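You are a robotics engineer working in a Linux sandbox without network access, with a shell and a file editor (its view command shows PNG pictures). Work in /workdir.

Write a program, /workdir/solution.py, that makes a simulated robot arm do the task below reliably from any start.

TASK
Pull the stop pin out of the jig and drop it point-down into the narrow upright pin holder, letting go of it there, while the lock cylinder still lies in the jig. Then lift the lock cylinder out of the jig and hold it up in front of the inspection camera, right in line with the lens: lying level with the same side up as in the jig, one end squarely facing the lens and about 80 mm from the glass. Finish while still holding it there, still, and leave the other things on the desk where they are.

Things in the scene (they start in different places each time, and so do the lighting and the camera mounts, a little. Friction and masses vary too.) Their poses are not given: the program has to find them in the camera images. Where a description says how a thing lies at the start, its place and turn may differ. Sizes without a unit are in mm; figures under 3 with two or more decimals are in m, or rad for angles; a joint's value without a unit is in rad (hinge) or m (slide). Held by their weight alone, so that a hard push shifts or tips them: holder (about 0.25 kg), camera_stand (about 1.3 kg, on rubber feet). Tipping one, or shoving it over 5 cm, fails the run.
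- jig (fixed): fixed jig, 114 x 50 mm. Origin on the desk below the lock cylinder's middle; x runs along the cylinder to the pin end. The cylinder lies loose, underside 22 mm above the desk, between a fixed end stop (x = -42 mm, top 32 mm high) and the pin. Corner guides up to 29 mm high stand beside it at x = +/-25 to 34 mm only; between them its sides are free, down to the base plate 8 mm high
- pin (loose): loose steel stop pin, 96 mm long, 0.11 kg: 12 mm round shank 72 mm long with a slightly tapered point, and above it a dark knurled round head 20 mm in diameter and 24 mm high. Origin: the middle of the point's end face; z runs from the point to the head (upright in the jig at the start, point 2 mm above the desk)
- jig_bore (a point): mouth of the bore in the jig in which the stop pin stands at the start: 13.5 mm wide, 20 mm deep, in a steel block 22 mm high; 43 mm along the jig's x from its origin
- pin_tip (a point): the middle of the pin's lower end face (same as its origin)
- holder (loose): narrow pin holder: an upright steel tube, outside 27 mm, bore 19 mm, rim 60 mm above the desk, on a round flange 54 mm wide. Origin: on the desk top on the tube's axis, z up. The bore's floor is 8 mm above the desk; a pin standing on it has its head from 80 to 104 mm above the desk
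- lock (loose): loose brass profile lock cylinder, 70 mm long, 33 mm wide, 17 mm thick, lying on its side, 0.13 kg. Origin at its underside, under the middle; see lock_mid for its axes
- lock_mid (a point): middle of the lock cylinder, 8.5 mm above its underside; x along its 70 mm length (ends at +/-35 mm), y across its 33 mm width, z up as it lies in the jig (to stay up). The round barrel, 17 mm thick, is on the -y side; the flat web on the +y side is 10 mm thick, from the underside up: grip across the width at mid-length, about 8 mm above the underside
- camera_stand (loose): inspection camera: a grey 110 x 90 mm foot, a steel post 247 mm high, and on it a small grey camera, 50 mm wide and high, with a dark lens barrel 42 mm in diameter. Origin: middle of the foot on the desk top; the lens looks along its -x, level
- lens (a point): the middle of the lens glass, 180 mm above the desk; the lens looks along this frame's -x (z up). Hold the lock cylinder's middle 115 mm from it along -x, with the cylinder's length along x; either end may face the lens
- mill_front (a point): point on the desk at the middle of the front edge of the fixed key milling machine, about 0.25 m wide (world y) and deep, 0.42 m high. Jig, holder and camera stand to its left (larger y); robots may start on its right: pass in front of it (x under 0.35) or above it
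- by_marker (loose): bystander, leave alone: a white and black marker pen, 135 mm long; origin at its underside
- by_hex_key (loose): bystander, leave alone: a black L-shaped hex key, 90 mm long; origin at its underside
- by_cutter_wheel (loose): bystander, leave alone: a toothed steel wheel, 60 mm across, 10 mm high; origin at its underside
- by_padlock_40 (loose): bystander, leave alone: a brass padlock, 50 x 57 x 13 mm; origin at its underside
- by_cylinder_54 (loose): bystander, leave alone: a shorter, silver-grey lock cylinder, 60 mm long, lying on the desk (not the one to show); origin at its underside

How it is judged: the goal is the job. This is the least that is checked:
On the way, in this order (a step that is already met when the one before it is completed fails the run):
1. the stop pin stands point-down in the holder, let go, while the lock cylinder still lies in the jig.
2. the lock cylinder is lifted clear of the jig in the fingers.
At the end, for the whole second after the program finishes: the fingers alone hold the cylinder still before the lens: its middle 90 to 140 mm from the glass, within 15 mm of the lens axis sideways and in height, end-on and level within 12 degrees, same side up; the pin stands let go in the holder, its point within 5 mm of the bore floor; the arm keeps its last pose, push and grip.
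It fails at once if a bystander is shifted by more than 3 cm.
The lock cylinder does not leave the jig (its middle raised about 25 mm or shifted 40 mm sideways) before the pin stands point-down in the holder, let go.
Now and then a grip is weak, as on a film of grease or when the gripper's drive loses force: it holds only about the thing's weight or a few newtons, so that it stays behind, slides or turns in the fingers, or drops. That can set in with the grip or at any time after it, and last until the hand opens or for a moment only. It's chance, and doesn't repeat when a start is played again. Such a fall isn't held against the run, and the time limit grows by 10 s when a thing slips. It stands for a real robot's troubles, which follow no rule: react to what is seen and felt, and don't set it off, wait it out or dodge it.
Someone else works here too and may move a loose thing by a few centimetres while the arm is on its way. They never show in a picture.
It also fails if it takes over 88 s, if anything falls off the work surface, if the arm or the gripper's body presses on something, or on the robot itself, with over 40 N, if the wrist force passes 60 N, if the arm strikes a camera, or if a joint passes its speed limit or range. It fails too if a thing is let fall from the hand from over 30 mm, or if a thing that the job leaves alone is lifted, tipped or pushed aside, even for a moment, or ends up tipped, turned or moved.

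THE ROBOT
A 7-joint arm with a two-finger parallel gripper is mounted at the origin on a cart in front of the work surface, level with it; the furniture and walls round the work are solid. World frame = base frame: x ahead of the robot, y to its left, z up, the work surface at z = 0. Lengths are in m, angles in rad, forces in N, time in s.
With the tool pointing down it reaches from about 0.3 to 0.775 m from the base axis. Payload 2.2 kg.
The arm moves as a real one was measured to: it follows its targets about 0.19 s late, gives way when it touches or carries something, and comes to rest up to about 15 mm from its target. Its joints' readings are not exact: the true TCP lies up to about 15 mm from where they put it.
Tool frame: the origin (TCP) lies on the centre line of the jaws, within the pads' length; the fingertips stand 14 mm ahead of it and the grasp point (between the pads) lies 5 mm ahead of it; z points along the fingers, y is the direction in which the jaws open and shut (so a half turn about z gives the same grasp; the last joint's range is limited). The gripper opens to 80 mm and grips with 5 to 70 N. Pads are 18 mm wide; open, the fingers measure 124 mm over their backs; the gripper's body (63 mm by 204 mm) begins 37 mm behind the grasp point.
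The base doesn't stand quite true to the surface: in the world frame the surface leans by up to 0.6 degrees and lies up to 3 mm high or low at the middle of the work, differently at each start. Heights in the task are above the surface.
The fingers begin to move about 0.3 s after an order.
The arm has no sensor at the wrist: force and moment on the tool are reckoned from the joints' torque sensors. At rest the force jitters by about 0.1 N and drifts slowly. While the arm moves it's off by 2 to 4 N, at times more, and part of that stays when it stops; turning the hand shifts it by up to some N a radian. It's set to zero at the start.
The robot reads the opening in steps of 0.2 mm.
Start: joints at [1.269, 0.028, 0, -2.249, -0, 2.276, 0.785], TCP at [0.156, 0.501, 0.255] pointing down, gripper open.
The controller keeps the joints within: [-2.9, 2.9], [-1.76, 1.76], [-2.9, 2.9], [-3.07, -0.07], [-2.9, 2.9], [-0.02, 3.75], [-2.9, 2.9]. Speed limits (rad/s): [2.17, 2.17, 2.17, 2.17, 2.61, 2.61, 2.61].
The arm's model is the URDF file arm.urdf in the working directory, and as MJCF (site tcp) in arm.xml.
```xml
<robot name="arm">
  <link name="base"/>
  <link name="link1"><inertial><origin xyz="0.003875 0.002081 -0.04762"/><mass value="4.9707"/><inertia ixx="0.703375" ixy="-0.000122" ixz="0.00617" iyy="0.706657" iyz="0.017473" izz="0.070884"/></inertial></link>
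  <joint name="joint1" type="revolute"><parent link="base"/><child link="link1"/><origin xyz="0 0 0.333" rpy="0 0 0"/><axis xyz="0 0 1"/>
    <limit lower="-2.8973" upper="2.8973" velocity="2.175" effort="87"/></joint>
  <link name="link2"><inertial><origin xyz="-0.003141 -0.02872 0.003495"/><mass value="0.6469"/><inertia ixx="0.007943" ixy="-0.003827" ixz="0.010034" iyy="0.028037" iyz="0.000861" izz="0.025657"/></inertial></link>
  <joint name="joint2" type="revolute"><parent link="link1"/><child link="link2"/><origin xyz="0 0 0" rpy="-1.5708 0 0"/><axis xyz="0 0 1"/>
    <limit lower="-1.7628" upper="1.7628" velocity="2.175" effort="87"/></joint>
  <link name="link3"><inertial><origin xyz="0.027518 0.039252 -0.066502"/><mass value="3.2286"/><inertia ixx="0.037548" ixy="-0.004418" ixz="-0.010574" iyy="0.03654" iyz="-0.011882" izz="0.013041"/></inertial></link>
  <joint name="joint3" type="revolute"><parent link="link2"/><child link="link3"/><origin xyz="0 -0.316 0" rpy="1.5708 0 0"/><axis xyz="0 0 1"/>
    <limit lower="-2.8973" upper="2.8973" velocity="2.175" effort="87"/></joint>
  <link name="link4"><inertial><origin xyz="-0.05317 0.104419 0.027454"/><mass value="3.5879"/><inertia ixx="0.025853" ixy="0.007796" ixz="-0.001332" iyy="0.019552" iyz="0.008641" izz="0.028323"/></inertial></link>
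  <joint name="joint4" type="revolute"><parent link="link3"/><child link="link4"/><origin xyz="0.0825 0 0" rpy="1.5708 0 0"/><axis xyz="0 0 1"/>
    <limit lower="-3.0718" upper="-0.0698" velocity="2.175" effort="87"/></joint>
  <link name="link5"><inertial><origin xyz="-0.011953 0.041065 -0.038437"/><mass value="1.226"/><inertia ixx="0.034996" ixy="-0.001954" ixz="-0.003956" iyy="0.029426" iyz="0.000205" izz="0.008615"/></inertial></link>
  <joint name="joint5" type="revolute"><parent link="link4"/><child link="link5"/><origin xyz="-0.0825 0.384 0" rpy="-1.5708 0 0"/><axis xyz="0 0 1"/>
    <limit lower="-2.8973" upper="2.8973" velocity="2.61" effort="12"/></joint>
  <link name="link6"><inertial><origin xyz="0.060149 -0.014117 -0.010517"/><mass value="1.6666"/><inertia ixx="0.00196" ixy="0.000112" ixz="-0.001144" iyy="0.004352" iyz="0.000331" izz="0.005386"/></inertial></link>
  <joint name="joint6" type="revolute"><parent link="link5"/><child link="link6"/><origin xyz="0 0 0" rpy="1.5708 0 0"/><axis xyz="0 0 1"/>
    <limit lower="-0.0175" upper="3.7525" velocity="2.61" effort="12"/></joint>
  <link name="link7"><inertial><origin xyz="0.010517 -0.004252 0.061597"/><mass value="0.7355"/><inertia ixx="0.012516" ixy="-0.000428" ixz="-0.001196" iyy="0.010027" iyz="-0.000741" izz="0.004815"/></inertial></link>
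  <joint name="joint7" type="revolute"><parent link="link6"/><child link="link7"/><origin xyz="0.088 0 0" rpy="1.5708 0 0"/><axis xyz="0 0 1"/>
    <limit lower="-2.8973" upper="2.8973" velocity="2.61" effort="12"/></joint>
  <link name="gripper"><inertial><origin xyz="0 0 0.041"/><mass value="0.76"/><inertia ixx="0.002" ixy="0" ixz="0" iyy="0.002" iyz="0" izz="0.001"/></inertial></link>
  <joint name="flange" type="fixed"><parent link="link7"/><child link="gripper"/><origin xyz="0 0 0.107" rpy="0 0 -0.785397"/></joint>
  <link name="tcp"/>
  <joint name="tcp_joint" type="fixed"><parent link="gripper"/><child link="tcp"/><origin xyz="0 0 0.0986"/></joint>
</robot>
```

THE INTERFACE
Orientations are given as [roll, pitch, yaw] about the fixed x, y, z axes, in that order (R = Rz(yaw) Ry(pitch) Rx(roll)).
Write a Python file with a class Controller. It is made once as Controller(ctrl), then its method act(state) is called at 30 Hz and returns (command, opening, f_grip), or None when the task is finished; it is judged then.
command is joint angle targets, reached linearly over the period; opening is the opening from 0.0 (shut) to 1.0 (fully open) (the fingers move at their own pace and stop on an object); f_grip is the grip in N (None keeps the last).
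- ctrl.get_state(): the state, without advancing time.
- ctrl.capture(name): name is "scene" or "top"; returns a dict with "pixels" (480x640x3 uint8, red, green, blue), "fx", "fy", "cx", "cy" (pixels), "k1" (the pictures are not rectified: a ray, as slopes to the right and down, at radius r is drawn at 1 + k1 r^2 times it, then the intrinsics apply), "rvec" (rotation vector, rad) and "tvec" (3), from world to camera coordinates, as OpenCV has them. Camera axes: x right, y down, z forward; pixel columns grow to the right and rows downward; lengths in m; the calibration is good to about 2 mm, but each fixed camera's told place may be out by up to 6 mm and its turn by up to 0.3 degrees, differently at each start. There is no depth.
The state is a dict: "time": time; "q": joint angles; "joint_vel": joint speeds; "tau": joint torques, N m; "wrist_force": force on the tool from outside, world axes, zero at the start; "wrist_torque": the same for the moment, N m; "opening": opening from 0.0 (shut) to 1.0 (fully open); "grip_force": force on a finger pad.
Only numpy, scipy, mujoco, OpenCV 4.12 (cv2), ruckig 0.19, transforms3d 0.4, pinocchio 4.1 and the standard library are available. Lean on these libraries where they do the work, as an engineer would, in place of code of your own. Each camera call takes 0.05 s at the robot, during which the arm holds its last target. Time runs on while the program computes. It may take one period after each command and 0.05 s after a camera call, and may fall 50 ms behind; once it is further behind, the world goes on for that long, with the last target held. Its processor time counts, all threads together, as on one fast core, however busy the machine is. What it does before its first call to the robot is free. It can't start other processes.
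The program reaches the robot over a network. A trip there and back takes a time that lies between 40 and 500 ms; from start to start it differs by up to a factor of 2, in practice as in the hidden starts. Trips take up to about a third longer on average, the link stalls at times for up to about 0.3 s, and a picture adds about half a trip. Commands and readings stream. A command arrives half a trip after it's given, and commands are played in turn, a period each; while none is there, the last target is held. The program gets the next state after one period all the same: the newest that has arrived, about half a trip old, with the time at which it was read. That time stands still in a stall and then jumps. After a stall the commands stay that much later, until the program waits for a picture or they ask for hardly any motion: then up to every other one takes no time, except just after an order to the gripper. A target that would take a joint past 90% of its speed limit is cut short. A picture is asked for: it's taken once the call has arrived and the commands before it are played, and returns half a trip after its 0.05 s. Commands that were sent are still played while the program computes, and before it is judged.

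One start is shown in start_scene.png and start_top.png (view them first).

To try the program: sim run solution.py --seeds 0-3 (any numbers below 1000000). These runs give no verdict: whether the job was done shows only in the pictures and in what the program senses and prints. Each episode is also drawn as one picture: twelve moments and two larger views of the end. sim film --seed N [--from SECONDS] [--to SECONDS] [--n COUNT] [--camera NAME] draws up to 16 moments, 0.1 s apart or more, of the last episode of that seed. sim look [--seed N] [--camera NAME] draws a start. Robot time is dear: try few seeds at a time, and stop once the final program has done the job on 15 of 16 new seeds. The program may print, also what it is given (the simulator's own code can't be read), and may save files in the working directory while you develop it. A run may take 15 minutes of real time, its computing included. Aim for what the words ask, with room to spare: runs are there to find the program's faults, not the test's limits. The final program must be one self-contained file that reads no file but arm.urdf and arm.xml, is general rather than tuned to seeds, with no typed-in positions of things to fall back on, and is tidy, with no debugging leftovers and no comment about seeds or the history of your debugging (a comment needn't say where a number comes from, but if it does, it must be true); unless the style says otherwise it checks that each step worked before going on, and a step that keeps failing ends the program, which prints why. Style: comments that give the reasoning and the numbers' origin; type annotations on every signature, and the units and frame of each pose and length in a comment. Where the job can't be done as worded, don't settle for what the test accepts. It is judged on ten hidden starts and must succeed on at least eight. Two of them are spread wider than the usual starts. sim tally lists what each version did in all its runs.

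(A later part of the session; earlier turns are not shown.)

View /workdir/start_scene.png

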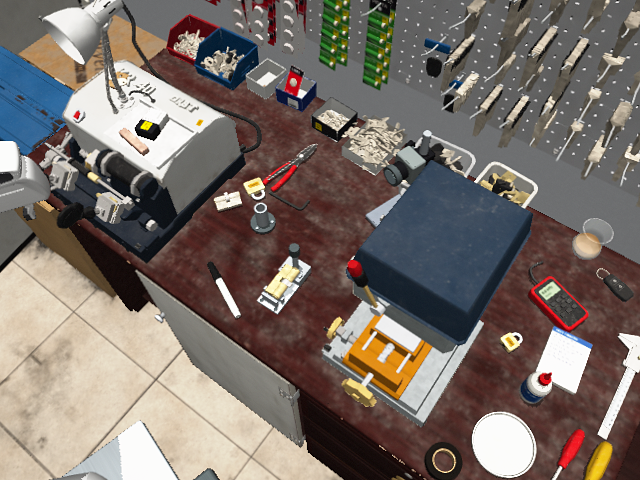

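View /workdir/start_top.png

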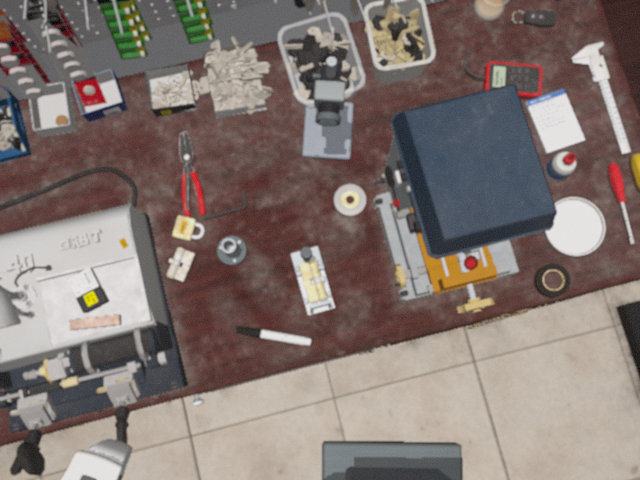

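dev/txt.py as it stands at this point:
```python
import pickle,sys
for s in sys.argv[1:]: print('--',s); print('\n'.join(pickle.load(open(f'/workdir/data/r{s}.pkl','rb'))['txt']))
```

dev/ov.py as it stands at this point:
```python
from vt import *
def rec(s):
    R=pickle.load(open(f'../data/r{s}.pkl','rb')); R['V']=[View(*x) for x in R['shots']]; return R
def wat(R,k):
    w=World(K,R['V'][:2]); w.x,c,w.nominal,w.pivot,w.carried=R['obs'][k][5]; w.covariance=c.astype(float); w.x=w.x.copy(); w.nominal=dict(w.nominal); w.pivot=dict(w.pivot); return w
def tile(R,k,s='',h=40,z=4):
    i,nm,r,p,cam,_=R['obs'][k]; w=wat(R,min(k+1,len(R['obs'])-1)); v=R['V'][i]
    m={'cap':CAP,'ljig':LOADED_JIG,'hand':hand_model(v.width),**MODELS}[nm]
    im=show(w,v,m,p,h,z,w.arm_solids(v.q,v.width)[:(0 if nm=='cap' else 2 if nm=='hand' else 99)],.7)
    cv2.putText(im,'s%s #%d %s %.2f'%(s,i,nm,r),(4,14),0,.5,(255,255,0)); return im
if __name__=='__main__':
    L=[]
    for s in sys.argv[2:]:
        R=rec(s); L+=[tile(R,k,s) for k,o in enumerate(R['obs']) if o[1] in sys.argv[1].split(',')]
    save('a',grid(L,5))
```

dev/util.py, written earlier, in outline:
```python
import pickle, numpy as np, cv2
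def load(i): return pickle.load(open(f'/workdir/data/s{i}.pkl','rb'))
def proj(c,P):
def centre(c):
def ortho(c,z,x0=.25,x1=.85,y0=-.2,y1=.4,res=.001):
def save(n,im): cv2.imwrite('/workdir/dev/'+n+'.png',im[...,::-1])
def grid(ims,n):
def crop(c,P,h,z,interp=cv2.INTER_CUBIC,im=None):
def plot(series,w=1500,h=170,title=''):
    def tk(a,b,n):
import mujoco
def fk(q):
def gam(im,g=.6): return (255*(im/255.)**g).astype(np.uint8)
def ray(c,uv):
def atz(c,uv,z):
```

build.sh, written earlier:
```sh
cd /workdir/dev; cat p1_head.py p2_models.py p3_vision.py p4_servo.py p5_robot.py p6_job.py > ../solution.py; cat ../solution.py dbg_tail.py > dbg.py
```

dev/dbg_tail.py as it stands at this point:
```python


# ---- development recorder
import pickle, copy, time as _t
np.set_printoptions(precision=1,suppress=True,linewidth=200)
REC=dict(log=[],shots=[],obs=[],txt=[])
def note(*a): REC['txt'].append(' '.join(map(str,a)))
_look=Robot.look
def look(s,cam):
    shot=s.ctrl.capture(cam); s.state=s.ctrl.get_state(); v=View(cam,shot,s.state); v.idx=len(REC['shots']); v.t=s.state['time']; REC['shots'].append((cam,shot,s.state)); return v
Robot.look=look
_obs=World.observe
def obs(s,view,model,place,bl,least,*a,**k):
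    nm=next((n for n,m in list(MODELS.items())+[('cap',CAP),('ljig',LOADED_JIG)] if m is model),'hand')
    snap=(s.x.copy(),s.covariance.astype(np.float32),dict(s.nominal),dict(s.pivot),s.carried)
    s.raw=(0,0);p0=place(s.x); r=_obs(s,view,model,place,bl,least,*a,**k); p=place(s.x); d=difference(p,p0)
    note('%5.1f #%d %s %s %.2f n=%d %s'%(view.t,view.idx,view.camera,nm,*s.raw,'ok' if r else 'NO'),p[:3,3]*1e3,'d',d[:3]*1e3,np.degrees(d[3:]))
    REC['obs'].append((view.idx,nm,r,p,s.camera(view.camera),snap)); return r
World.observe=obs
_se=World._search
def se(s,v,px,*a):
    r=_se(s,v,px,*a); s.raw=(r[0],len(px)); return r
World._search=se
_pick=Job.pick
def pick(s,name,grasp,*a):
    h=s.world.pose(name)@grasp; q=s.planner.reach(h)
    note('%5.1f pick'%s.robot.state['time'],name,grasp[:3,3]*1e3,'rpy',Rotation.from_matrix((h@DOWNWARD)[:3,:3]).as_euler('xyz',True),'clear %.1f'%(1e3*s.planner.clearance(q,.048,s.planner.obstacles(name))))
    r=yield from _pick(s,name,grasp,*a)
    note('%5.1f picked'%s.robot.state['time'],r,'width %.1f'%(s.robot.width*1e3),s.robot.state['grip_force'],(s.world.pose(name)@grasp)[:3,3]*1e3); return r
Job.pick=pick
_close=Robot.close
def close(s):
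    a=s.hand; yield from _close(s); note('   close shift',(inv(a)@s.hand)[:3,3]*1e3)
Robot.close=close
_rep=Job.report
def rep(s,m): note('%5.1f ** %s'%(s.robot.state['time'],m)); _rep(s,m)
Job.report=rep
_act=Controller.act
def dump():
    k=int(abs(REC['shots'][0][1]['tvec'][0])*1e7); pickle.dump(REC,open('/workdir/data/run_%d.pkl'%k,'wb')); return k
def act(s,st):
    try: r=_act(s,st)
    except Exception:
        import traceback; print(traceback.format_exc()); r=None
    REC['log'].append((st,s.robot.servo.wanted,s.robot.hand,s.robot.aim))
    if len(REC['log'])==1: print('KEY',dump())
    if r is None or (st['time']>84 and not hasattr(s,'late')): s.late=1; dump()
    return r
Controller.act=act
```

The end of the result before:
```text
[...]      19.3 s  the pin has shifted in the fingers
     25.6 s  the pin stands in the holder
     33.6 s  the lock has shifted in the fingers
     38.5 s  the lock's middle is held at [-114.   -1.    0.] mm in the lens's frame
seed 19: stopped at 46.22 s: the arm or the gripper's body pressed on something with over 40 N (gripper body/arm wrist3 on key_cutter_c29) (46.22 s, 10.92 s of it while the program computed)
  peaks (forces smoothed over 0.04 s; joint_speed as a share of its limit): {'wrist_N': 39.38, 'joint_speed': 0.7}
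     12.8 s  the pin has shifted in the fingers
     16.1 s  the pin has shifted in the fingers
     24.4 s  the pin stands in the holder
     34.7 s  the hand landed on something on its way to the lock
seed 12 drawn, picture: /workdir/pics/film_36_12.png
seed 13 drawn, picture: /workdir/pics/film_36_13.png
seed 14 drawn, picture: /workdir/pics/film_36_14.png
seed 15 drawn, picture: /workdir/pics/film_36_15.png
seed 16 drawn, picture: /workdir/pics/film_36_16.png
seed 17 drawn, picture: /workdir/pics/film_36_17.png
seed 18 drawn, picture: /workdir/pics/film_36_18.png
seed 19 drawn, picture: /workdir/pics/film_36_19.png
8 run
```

```bash
cd /workdir/dev; sed -i "s/('cap',CAP),/('cap',CAP),('hpin',HELD_PIN),/" dbg_tail.py; python txt.py 12 13 14 15 16 17 18 19 | grep -v " cap \|holder 0\.\|top stand\|scene stand\|#[357] scene hand\|close sh" | cut -c1-130; python txt.py 19 | head -8
```

View /workdir/pics/film_36_19.png

```text
-- 12
  0.1 #0 top mill 0.81 n=173 ok [629.4 -22.    0. ] d [-0.6 -0.   0. ] [0.  0.  0.5]
  0.1 #0 top ljig 0.76 n=172 ok [514.2 222.3   0. ] d [0.2 0.3 0. ] [ 0.   0.  -1.2]
  0.3 #1 scene ljig 0.70 n=145 ok [515.5 221.7   0. ] d [ 1.3 -0.6  0. ] [ 0.  0. -0.]
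  5.9 pick pin [ 0.  0. 83.] rpy [ 0.   0.  53.8] clear 45.0
  9.9 picked True width 17.7 49.96308982372284 [-0.2  0.   0.8]
 13.0 #8 scene hand 0.85 n=48 ok [465.5 374.3  94.6] d [ 0.2  0.3 -0.4] [ 0.3 -0.1 -0. ]
 13.0 #8 scene hand 0.84 n=48 ok [465.4 373.9  95. ] d [0.1 0.  0. ] [ 0. -0. -0.]
 19.1 #11 scene pin 0.53 n=53 ok [465.9 374.2   8. ] d [-0.   0.2  0. ] [0.5 0.7 0. ]
 19.1 ** the pin stands in the holder
 19.2 pick lock [ 0. -0. -2.] rpy [ -7.    0.  -36.2] clear 16.4
 21.9 #14 scene hand 0.61 n=23 ok [520.8 226.3  97.7] d [-0.1  0.1  0. ] [ 0.  -0.  -0.2]
 24.7 picked True width 31.6 49.99865515407549 [-0.4  0.   0.2]
 27.8 #16 scene lock 0.67 n=46 ok [619.6 207.4 180.1] d [-0.6  0.3  1.1] [-0.3 -1.7  0.2]
 27.8 #16 scene lock 0.67 n=46 ok [619.8 207.3 179.1] d [-0.4  0.2  0.2] [-0.  -0.1 -0. ]
 28.1 ** the lock's middle is held at [-115.   -1.   -1.] mm in the lens's frame
-- 13
  0.1 #0 top mill 0.73 n=173 ok [638.  -26.1   0. ] d [ 0.  -0.1  0. ] [0.  0.  0.7]
  0.1 #0 top ljig 0.75 n=171 ok [481.5 121.3   0. ] d [1.5 1.3 0. ] [0.  0.  0.9]
  0.3 #1 scene ljig 0.68 n=134 ok [481.2 120.9   0. ] d [-0.3 -0.5  0. ] [ 0.   0.  -0.1]
  5.8 pick pin [ 0.  0. 83.] rpy [ 0.   0.  75.8] clear 21.4
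 11.4 picked True width 17.7 49.87704008817673 [-0.3  0.   0.2]
 14.5 ** the holder has moved by 33 mm
 14.5 #8 scene hand 0.97 n=46 ok [445.7 257.8  95.3] d [-2.5 -3.5  0.1] [-2.3  1.4  0. ]
 14.5 ** the pin has shifted in the fingers
 16.1 #9 scene hand 0.86 n=43 ok [428.3 239.6  85.6] d [-2.8  7.2 -9.8] [3.9 1.4 0.1]
 23.0 #12 scene pin 0.57 n=51 ok [432.3 234.7   8. ] d [0.4 1.  0. ] [ 2.3 -0.6  0. ]
 23.0 ** the pin stands in the holder
 23.3 pick lock [ 0.  0. -2.] rpy [-7.   0.   0.8] clear 12.8
 26.3 #15 scene hand 0.48 n=21 ok [482.2 126.9  97.7] d [0.5 0.2 0.1] [ 0.  -0.1  0.2]
 29.3 ** poor grip on the lock: 32.0 mm, 22 N
 31.0 picked True width 31.7 49.792964847960945 [-1.3  0.   0.3]
 34.2 #17 scene lock 0.65 n=41 ok [576.1 173.9 181.3] d [-0.4  0.4  2.1] [-0.  -9.5  1.1]
 34.2 ** the lock has shifted in the fingers
 35.6 #18 scene lock 0.67 n=48 ok [544.6 172.2 183.5] d [-0.   0.1  0.5] [ 0.6 -1.3  0.2]
 37.0 #19 scene lock 0.60 n=56 ok [546.4 232.1 183. ] d [ 0.1 -0.   0.5] [-0.3  0.2 -0. ]
 39.0 #21 scene lock 0.60 n=57 ok [578.1 173.2 178.3] d [ 1.9 -0.5 -2.2] [ 0.   5.1 -0.6]
 39.0 #21 scene lock 0.59 n=57 ok [576.2 173.5 180.3] d [-0.1 -0.1 -0.2] [-0.  -0.3  0. ]
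 39.2 ** the lock's middle is held at [-115.   -1.    0.] mm in the lens's frame
-- 14
  0.1 #0 top mill 0.72 n=173 ok [630.8 -18.2   0. ] d [-1.2 -0.2  0. ] [0.  0.  1.3]
  0.1 #0 top ljig 0.78 n=168 ok [558.6 146.4   0. ] d [0.6 0.4 0. ] [0.  0.  1.8]
  0.3 #1 scene ljig 0.69 n=180 ok [558.3 146.    0. ] d [-0.3 -0.3  0. ] [0.  0.  0.2]
  5.7 pick pin [ 0. -0. 83.] rpy [ 0.  0. 62.] clear 11.9
 11.9 picked True width 18.0 48.156491070985794 [-3.7  0.  -0.3]
 14.9 #8 scene hand 0.95 n=46 ok [509.2 246.9  95.5] d [ 3.2  0.  -0.3] [ 0.3 -1.5 -0. ]
 14.9 #8 scene hand 0.95 n=46 ok [508.7 246.5  95.9] d [ 2.1 -0.2  0.1] [-0.1 -0.9 -0. ]
 21.1 #11 scene pin 0.41 n=50 ok [505.  248.5   8. ] d [-0.   0.1  0. ] [0.3 1.  0. ]
 21.1 ** the pin stands in the holder
 21.3 pick lock [ 0. -0.  0.] rpy [-25.   27.6   4.8] clear 7.9
 24.2 #14 scene hand 0.57 n=124 ok [552.9 166.4  94.6] d [-0.1  0.3  0. ] [ 0.1  0.  -0. ]
 27.0 picked True width 31.6 49.691652584406256 [-0.1 -0.   0.3]
 30.2 #16 scene lock 0.58 n=56 ok [591.7 261.  178.7] d [ 0.2 -0.5 -1. ] [-0.3 -2.7  1.1]
 30.2 #16 scene lock 0.59 n=56 ok [591.6 260.7 178.6] d [ 0.2 -0.7 -1.1] [-0.1 -0.4  0.2]
 30.5 ** the lock's middle is held at [-114.   -2.   -1.] mm in the lens's frame
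-- 15
  0.1 #0 top mill 0.74 n=173 ok [631.5 -25.4   0. ] d [-0.5  0.6  0. ] [0. 0. 1.]
  0.1 #0 top ljig 0.75 n=152 ok [462.2 131.8   0. ] d [ 0.2 -0.2  0. ] [0.  0.  0.5]
  0.2 #1 scene ljig 0.67 n=138 ok [462.7 132.4   0. ] d [0.5 0.5 0. ] [0.  0.  0.1]
  5.5 pick pin [ 0.  0. 83.] rpy [ 0.   0.  70.5] clear 20.6
 10.4 picked True width 17.7 49.66438002884388 [-0.2  0.   0.7]
 13.7 #8 scene hand 0.77 n=50 ok [540.3 350.2  93.8] d [ 0.4 -0.8 -0.9] [-0.3 -0.1 -0. ]
 13.7 #8 scene hand 0.73 n=50 ok [540.2 350.1  94.5] d [ 0.1 -0.8 -0.2] [-0.3 -0.1  0. ]
 18.6 #11 scene pin 0.45 n=52 ok [541.1 350.8   8. ] d [-0.2  0.1  0. ] [-0.1  0.8  0. ]
 18.6 ** the pin stands in the holder
 18.7 pick lock [ 0.  0. -2.] rpy [ -7.    0.  -19.5] clear 16.6
 20.8 #14 scene hand 0.84 n=18 ok [466.1 138.1  98.7] d [0.3 0.2 0.1] [ 0.  -0.   0.4]
 24.5 ** poor grip on the lock: 32.3 mm, 8 N
 26.2 picked True width 31.9 49.65545765411662 [ 1.   0.  -0.2]
 29.5 #16 scene lock 0.59 n=49 ok [589.9 184.2 179.6] d [ 0.8  0.1 -0.1] [ 1.3 -4.8  0.6]
 29.5 #16 scene lock 0.59 n=49 ok [589.  183.7 179.1] d [-0.1 -0.4 -0.6] [ 0.1 -0.5  0.1]
 29.8 ** the lock's middle is held at [-114.   -1.   -1.] mm in the lens's frame
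-- 16
  0.1 #0 top mill 0.77 n=173 ok [631.2 -29.2   0. ] d [-0.8  0.8  0. ] [0.  0.  1.3]
  0.1 #0 top ljig 0.74 n=152 ok [484.4 250.1   0. ] d [0.4 0.1 0. ] [ 0.   0.  -0.4]
  0.2 #1 scene ljig 0.65 n=135 ok [485.4 251.1   0. ] d [1. 1. 0.] [ 0.   0.  -0.1]
  5.6 pick pin [ 0. -0. 83.] rpy [ 0.   0.  54.4] clear 48.7
  9.5 picked True width 17.7 49.966529086232185 [0.2 0.  0.6]
 12.5 ** the holder has moved by 20 mm
 12.5 #8 scene hand 0.70 n=48 ok [418.1 377.9  94.7] d [-0.2  1.2 -0.2] [ 0.7 -0.   0. ]
 12.5 #8 scene hand 0.68 n=48 ok [418.1 377.5  95. ] d [-0.2  0.7  0.1] [0.3 0.1 0. ]
 18.6 #11 scene pin 0.66 n=53 ok [438.8 372.4   8. ] d [-0.1 -0.1  0. ] [-0.4  0.4  0. ]
 18.6 ** the pin stands in the holder
 18.8 pick lock [ 0.  0. -2.] rpy [-7.2 14.9  7.6] clear 13.9
 20.8 #14 scene hand 0.48 n=98 ok [485.9 259.   98.1] d [ 0.1 -0.   0. ] [0.  0.  0.1]
 23.6 picked True width 31.6 49.98098930812034 [-0.6  0.   0.8]
 26.6 #16 scene lock 0.56 n=56 ok [584.2 263.4 179.6] d [ 0.9 -0.2  0.2] [-0.3 -2.1  0.3]
 26.6 #16 scene lock 0.56 n=56 ok [583.8 263.3 179.2] d [ 0.5 -0.2 -0.2] [-0.  -0.2  0. ]
 26.9 ** the lock's middle is held at [-114.   -0.   -1.] mm in the lens's frame
-- 17
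  0.1 #0 top mill 0.77 n=173 ok [626.5 -26.3   0. ] d [ 0.5 -0.3  0. ] [0.  0.  0.7]
  0.1 #0 top ljig 0.70 n=169 ok [548.1 177.9   0. ] d [ 0.1 -0.1  0. ] [ 0.   0.  -0.3]
  0.2 #1 scene ljig 0.63 n=192 ok [549.1 177.5   0. ] d [ 1.  -0.4  0. ] [0. 0. 0.]
  5.5 pick pin [ 0.  0. 83.] rpy [ 0.   0.  44.8] clear 23.8
 11.0 picked True width 17.7 49.97865244746208 [-0.   0.   0.2]
 14.1 #8 scene hand 0.92 n=47 ok [462.1 279.2  95.7] d [-0.5  1.   0.3] [0.6 0.1 0. ]
 14.1 #8 scene hand 0.92 n=47 ok [461.9 278.7  95.5] d [-0.5  0.4  0.1] [0.2 0.2 0. ]
 19.7 #11 scene pin 0.64 n=53 ok [462.6 280.1   8. ] d [-0.1  0.3  0. ] [0.6 0.7 0. ]
 19.7 ** the pin stands in the holder
 19.9 pick lock [ 0.  0. -2.] rpy [-7.   0.  -0.2] clear 16.5
 21.8 #14 scene hand 0.56 n=40 ok [552.9 183.5  97.5] d [0.1 0.2 0.1] [ 0.  -0.   0.1]
 24.6 picked True width 31.7 49.88531135566909 [-0.8  0.   0.6]
 27.8 #16 scene lock 0.59 n=62 ok [597.2 297.1 178.4] d [ 1.6 -0.5 -0.5] [-0.4 -2.2  0.3]
 27.8 #16 scene lock 0.58 n=62 ok [596.4 297.  178.6] d [ 0.8 -0.5 -0.3] [-0.  -0.2  0. ]
 28.0 ** the lock's middle is held at [-114.   -1.   -1.] mm in the lens's frame
-- 18
  0.1 #0 top mill 0.75 n=173 ok [631.4 -21.4   0. ] d [-0.6  0.6  0. ] [0.  0.  0.5]
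  0.1 #0 top ljig 0.73 n=171 ok [498.5 185.1   0. ] d [ 0.5 -0.9  0. ] [0.  0.  0.2]
  0.3 #1 scene ljig 0.64 n=182 ok [498.1 185.1   0. ] d [-0.3 -0.1  0. ] [ 0.   0.  -0.1]
  6.0 pick pin [ 0.  0. 83.] rpy [ 0.   0.  60.1] clear 37.9
 10.1 picked True width 17.7 49.86217986792326 [-0.   0.   0.7]
 13.1 ** the holder has moved by 34 mm
 13.1 #8 scene hand 0.72 n=48 ok [608.8 297.1  96.5] d [ 6.6 10.7  2.8] [ 7.2 -4.3 -0. ]
 13.1 ** the pin has shifted in the fingers
 14.6 #9 scene hand 0.66 n=46 ok [625.8 297.9  97.9] d [-7.2 -1.8  3. ] [-1.6  5.2 -0. ]
 17.3 ** the pin met the holder's rim
 19.3 #11 scene hand 0.74 n=48 ok [628.2 296.   93.3] d [-4.1 -5.9 -1.5] [-3.9  3.   0. ]
 19.3 ** the pin has shifted in the fingers
 20.9 #12 scene hand 0.78 n=45 ok [637.  301.1  88.4] d [ 4.8  0.8 -6.4] [ 0.5 -2.8  0. ]
 25.6 #15 scene pin 0.44 n=53 ok [632.7 301.8   8. ] d [0.5 0.8 0. ] [ 2.  -1.1  0. ]
 25.6 ** the pin stands in the holder
 25.8 pick lock [ 0.  0. -2.] rpy [ -7.    0.  -29.9] clear 16.6
 27.6 #18 scene hand 0.54 n=23 ok [500.8 189.8  98.9] d [-0.1 -0.   0.1] [ 0.  -0.  -0.4]
 30.4 picked True width 31.6 50.008205414844156 [-0.9  0.   0.9]
 33.6 #20 scene lock 0.63 n=43 ok [613.6 187.8 176.2] d [-2.6 -0.6 -3.4] [  1.3 -15.1   1.8]
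 33.6 ** the lock has shifted in the fingers
 34.9 #21 scene lock 0.78 n=52 ok [582.6 186.  175.7] d [-0.2 -0.3 -1.6] [-1.5  3.1 -0.4]
 36.4 #22 scene lock 0.53 n=59 ok [585.1 245.4 174.9] d [ 0.   0.2 -0.1] [-0.2  0.1 -0. ]
 38.3 #24 scene lock 0.53 n=59 ok [616.8 188.5 180.2] d [0.8 0.  0.1] [-0.1  1.4 -0.2]
 38.3 #24 scene lock 0.54 n=59 ok [616.7 188.7 180.3] d [0.7 0.1 0.2] [-0.   0.2 -0. ]
 38.5 ** the lock's middle is held at [-114.   -1.    0.] mm in the lens's frame
-- 19
  0.1 #0 top mill 0.80 n=173 ok [634.1 -20.1   0. ] d [ 0.1 -0.1  0. ] [0.  0.  1.1]
  0.1 #0 top ljig 0.74 n=171 ok [495.7 337.6   0. ] d [ 1.7 -0.4  0. ] [ 0.   0.  -1.7]
  0.2 #1 scene ljig 0.60 n=142 ok [495.3 337.4   0. ] d [-0.4 -0.2  0. ] [0. 0. 0.]
-- 19
  0.1 #0 top mill 0.80 n=173 ok [634.1 -20.1   0. ] d [ 0.1 -0.1  0. ] [0.  0.  1.1]
  0.1 #0 top stand 0.63 n=148 ok [769.3 167.7   0. ] d [-0.7 -0.3  0. ] [0.  0.  1.8]
  0.2 #1 scene stand 0.70 n=194 ok [766.3 165.9   0. ] d [-3.  -1.7  0. ] [0.  0.  0.4]
  0.1 #0 top ljig 0.74 n=171 ok [495.7 337.6   0. ] d [ 1.7 -0.4  0. ] [ 0.   0.  -1.7]
  0.2 #1 scene ljig 0.60 n=142 ok [495.3 337.4   0. ] d [-0.4 -0.2  0. ] [0. 0. 0.]
  0.1 #0 top holder 0.83 n=131 ok [512.6 258.    0. ] d [-1.4  0.   0. ] [0. 0. 0.]
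  0.2 #1 scene holder 0.82 n=162 ok [512.5 258.2   0. ] d [-0.1  0.2  0. ] [0. 0. 0.]
```

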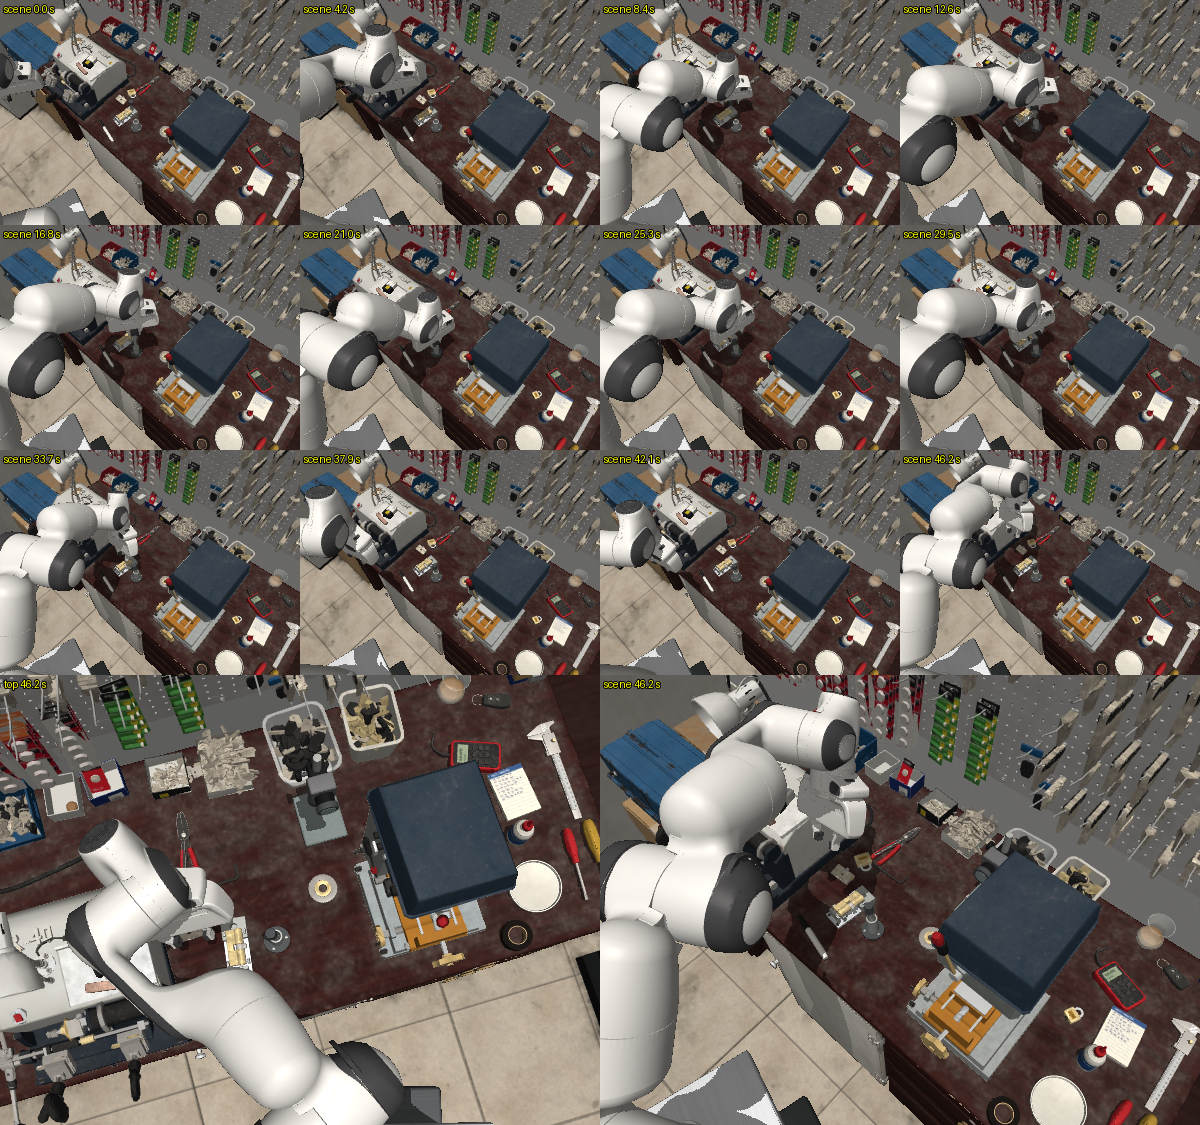

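```bash
cd /workdir/dev; python txt.py 19 | tail -n +14 | grep -v " cap "; python -c "
from ov import *
L=[];Pl=[]
for s in (13,18,19):
  try: R=rec(s)
  except Exception as e: print(e); continue
  for k,o in enumerate(R['obs']):
    if o[1]=='hand' and o[5][4]=='pin': R['obs'][k]=(o[0],'pin')+o[2:]
  L+=[tile(R,k,s,32,5) for k,o in enumerate(R['obs']) if o[1]==o[5][4]]
save('a',grid(L,5))
for s in (13,14,15,18):
  g=rec(s)['log'];t=np.array([l[0]['time'] for l in g])
  Pl+=[plot([(t,np.array([l[0]['wrist_force'][j] for l in g])) for j in range(3)]+[(t,np.array([l[0]['grip_force']/10 for l in g]))],1600,160,str(s)),plot([(t,np.clip([1e3*(l[2]-l[3])[j,3] for l in g],-5,5)) for j in range(3)],1600,120)]
save('b',np.vstack(Pl))
"
```

View /workdir/dev/a.png

View /workdir/dev/b.png

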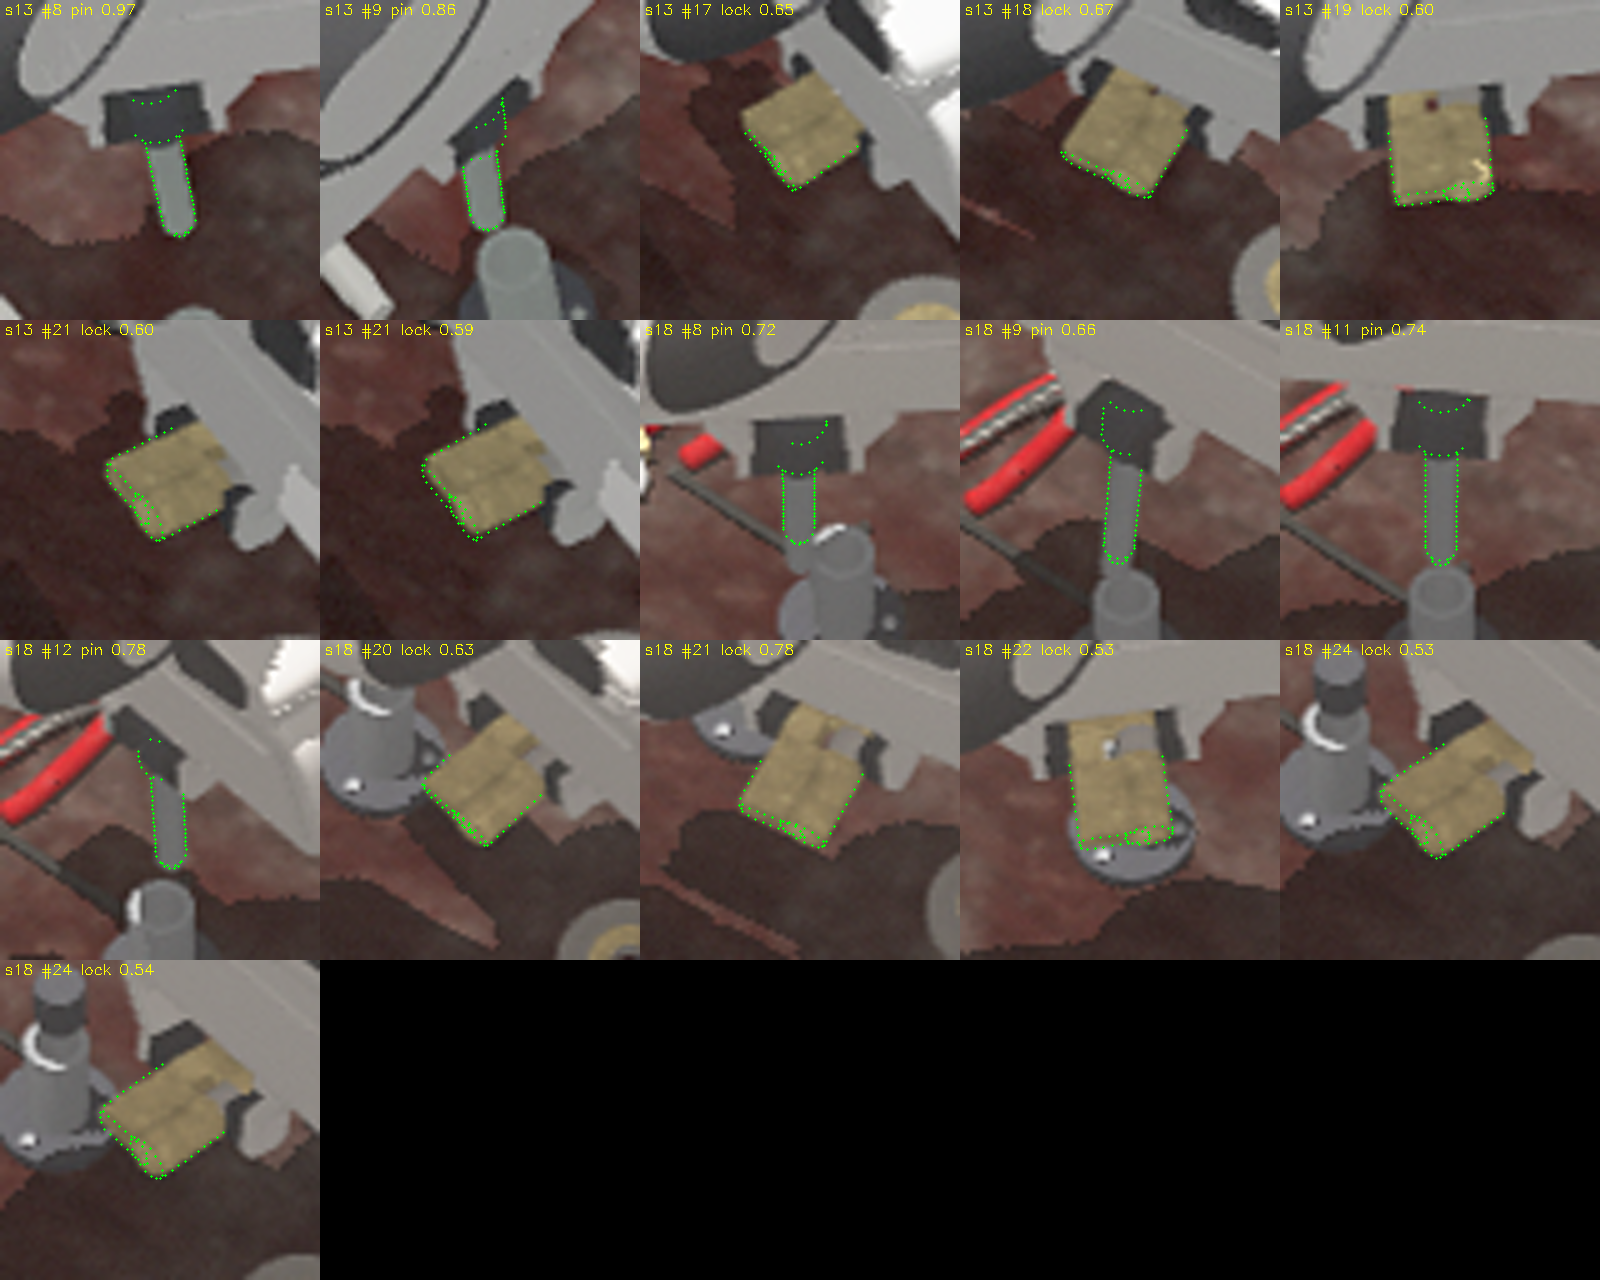

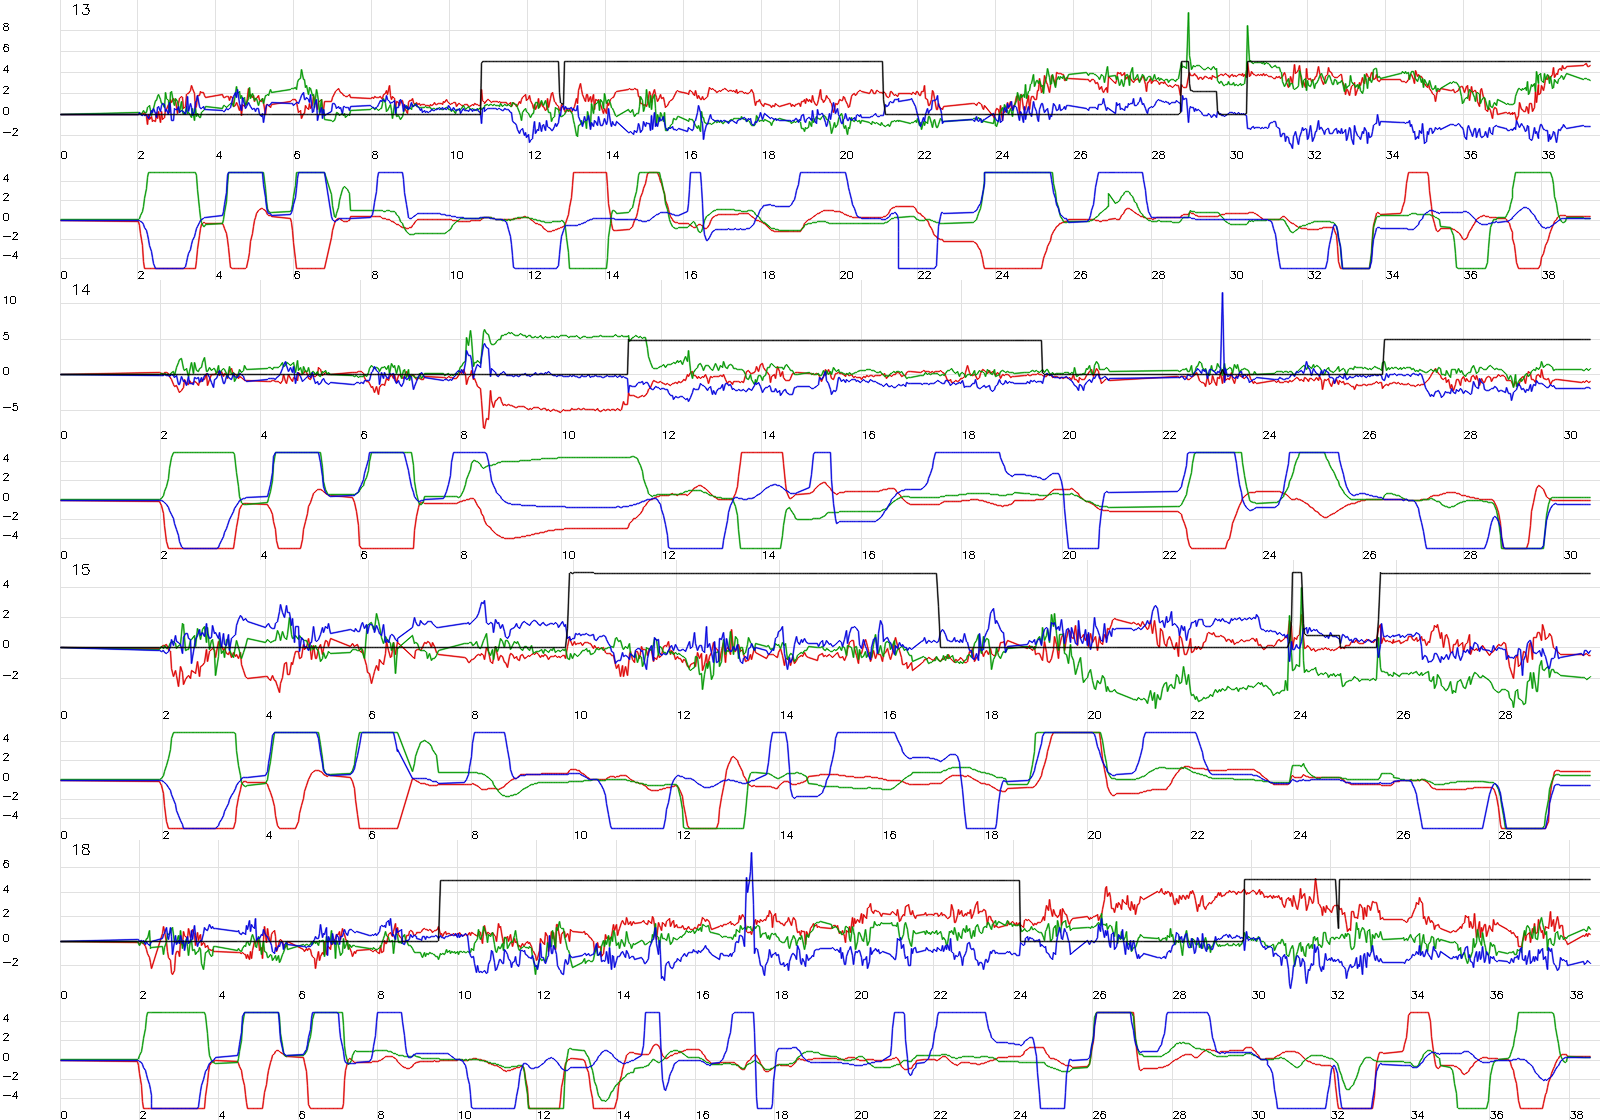

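```bash
cd /workdir/dev; python -c "
from ov import *
d=load(0);w,V=start(d,False);M=inv(w.pose('mill'))
for n,a,b in [('label',(199,122),(125,243)),('ybox',(148,127),(92,298)),('pinkR',(145,151),(118,321)),('pinkL',(124,131),(72,323)),('lampbase',(120,105),(20,293)),('clampR',(108,210),(122,388)),('clampL',(63,174),(35,410)),('knob',(70,214),(122,420)),('rollend',(152,225),(162,357))]:
  p=tri(d,a,b);print(n,apply(M,p[:3]*MM)*1e3,p[3])
A=cv2.resize(gam(d['scene']['pixels'][0:280,0:280],.8),None,fx=3,fy=3,interpolation=cv2.INTER_CUBIC)
B=cv2.resize(gam(d['top']['pixels'][200:480,0:240],.8),None,fx=3,fy=3,interpolation=cv2.INTER_CUBIC)
for im,v,o in((A,V[1],(0,0)),(B,V[0],(0,200))):
  for p in w.edges(v,placed(DUPLICATOR,w.pose('mill')),[])[1]: cv2.circle(im,tuple(((p-o)*3+1).astype(int).tolist()),1,(0,255,0),-1)
L=[]
for s in (12,13,17,14):
  R=rec(s);w=wat(R,-1);v=R['V'][-1];m=w.arm_solids(v.q,v.width)[1:5]
  for x in m:x.drawn=True
  L.append(show(w,v,m,np.eye(4),65,3))
save('a',np.vstack([np.hstack([A,B]),grid(L,4)]))
"
```

View /workdir/dev/a.png

```text
label [ 74.36 595.18  95.2 ] 14.22456238826721
ybox [ -4.04 666.7  102.69] 14.393141804830787
pinkR [-49.37 635.71  89.35] 13.418067110868419
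pinkL [-35.54 711.17  89.87] 15.003310126784474
lampbase [ 30.37 793.67  69.73] 19.40539852202263
clampR [-158.83  686.06  -40.77] 15.434036254828763
clampL [-156.14  842.54  -34.96] 15.957926090419248
knob [-223.14  678.06   40.54] 20.79253833355876
rollend [-116.85  612.86  -91.53] 13.25696756007013
```

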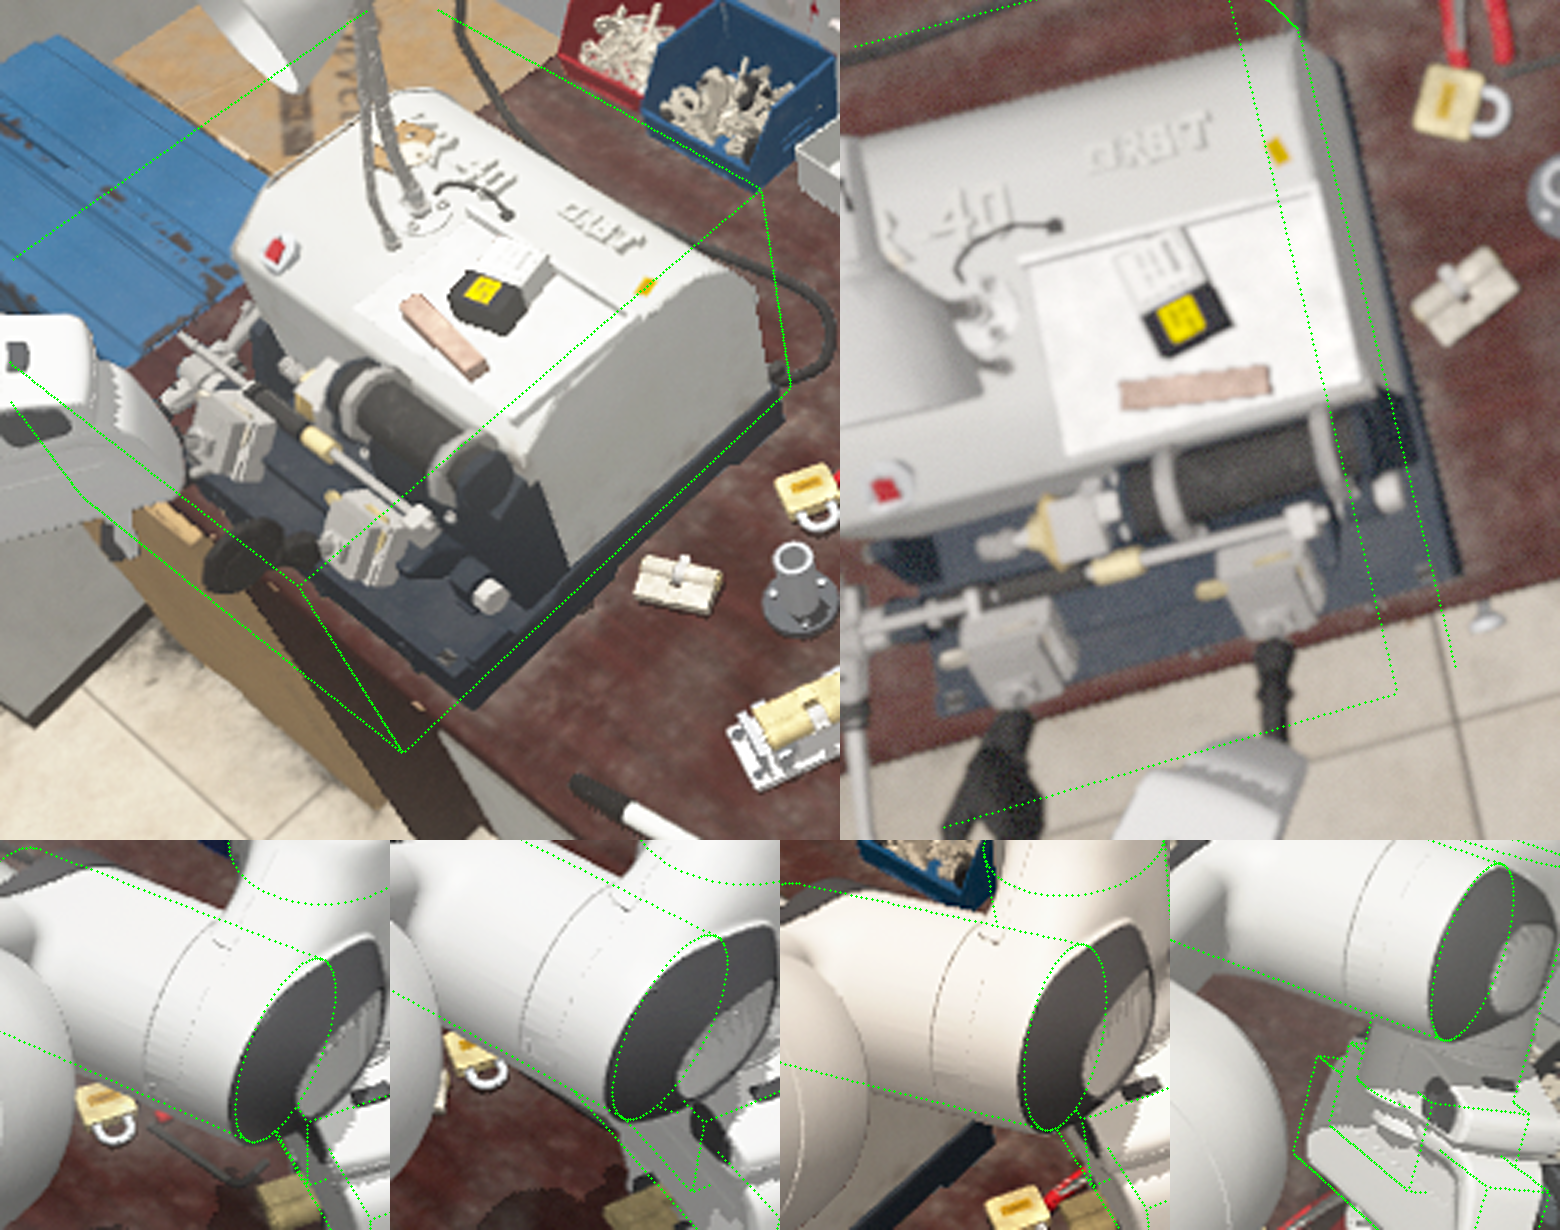

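```bash
cd /workdir/dev; python -c "
from ov import *
d=load(0);w,V=start(d,False);M=inv(w.pose('mill'))
for n,a,b in [('label',(646,287),(1278,152)),('ybox',(484,290),(1181,317)),('pinkR',(478,368),(1270,378)),('lampbase',(425,215),(985,315)),('red',(275,248),(885,490)),('corner',(515,430),(1352,388)),('knob',(243,555),(1275,735)),('rollend',(488,597),(1388,490)),('basec',(476,690),(1462,572))]:
  p=tri(d,np.array(a)/3,(np.array(b)-(840,0))/3+(0,200));print(n,apply(M,p[:3]*MM)*1e3,p[3])
"
cat > pl.py <<'E'
import sys,time,types
from util import *
exec(open('../solution.py').read())
K=Kinematics()
def mk(jig,holder,stand,mill=(632,-24,16)):
    d=load(0);V=[View(n,d[n],d['state']) for n in('top','scene')];w=World(K,V)
    F=lambda x,y,a=0:frame((x*MM,y*MM,0),np.radians(a)*UP)
    for n,p in(('jig',jig),('holder',holder),('stand',stand),('mill',mill)): w.put(n,F(*p),np.zeros(6))
    r=types.SimpleNamespace(world=w,planner=Planner(w),state={'time':0});j=Job(r);j.expect_in_jig('pin',np.zeros(6));j.expect_in_jig('lock',np.zeros(6));return j
if __name__=='__main__':
  j=mk((495,337,4),(512,258),(766,166,13));w=j.world;p=j.planner;w.forget('pin');p.pin_stowed=True
  for pitch in (-60,-45,-30,30,45,60):
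    for roll in (0,7,22):
        g=frame((0,0,0),(-np.radians(roll),0,0))@frame(turn=(0,np.radians(pitch),0))@DOWNWARD;q=p.reach(w.pose('lock')@g);c,h=j.plan_display(g)
        print(pitch,roll,q,None if q is None else round(p.clearance(q,.048,p.obstacles('lock'))*1e3),round(c,2),p.reach(h) if c<1e9 else '')
E
sh build.sh; python pl.py
```

```text
label [ 51.87 531.39 214.36] 1.228875189919371
ybox [-21.55 594.09 234.61] 1.390094103401693
pinkR [-62.3  560.65 222.84] 1.4928705354087448
lampbase [ 10.68 693.1  215.71] 0.6805705369831032
red [-61.72 763.83 203.69] 1.3786023577636883
corner [-74.94 524.9  201.83] 0.6367310529338917
knob [-231.96  607.11  178.74] 0.06085600717696447
rollend [-124.81  543.45   65.44] 2.1218974461087714
basec [-176.61  516.38   38.39] 0.1542381085645918
-60 0 None None inf 
-60 7 None None inf 
-60 22 None None inf 
-45 0 None None 15.22 [ 0.53  0.4  -0.3  -2.4   0.03  3.56  0.79]
-45 7 None None 17.53 [ 0.8   0.46 -0.62 -2.38 -0.18  3.56  1.03]
-45 22 None None 3.7 [ 0.32  0.31 -0.11 -2.16 -2.05  2.8   2.53]
-30 0 [ 0.87  0.67 -0.36 -2.05 -1.48  3.09  2.81] -1 14.22 [ 0.26  0.31 -0.11 -2.28 -0.62  3.1   1.31]
-30 7 [ 0.75  0.63 -0.18 -2.06 -1.37  2.88  2.62] -1 9.87 [ 0.26  0.31 -0.12 -2.22 -1.02  3.    1.64]
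-30 22 [ 0.77  0.64 -0.1  -2.02 -1.21  2.57  2.39] 1 2.36 [ 0.31  0.31 -0.08 -2.17 -1.34  2.73  1.87]
30 0 [ 0.53  0.85  0.01 -1.54  0.23  1.91  1.12] -20 17.31 [ 0.25  0.72 -0.   -1.35 -0.07  1.54  0.85]
30 7 [ 0.55  0.88  0.   -1.48  0.14  1.84  1.23] -22 12.35 [ 0.28  0.73 -0.01 -1.34 -0.16  1.53  0.93]
30 22 [ 0.61  0.98 -0.   -1.3  -0.02  1.64  1.43] -11 3.21 [ 0.35  0.77 -0.01 -1.3  -0.34  1.46  1.1 ]
45 0 [ 0.49  1.06  0.01 -1.19  0.29  1.52  1.11] -12 18.25 [ 0.25  1.03 -0.   -0.84 -0.06  1.08  0.84]
45 7 [ 0.51  1.1   0.01 -1.12  0.22  1.45  1.22] -13 14.44 [ 0.28  1.04 -0.01 -0.83 -0.14  1.07  0.91]
45 22 [ 0.56  1.23  0.   -0.87  0.1   1.26  1.42] -9 5.18 [ 0.34  1.09 -0.02 -0.76 -0.29  1.01  1.04]
60 0 None None inf 
60 7 None None inf 
60 22 None None inf
```

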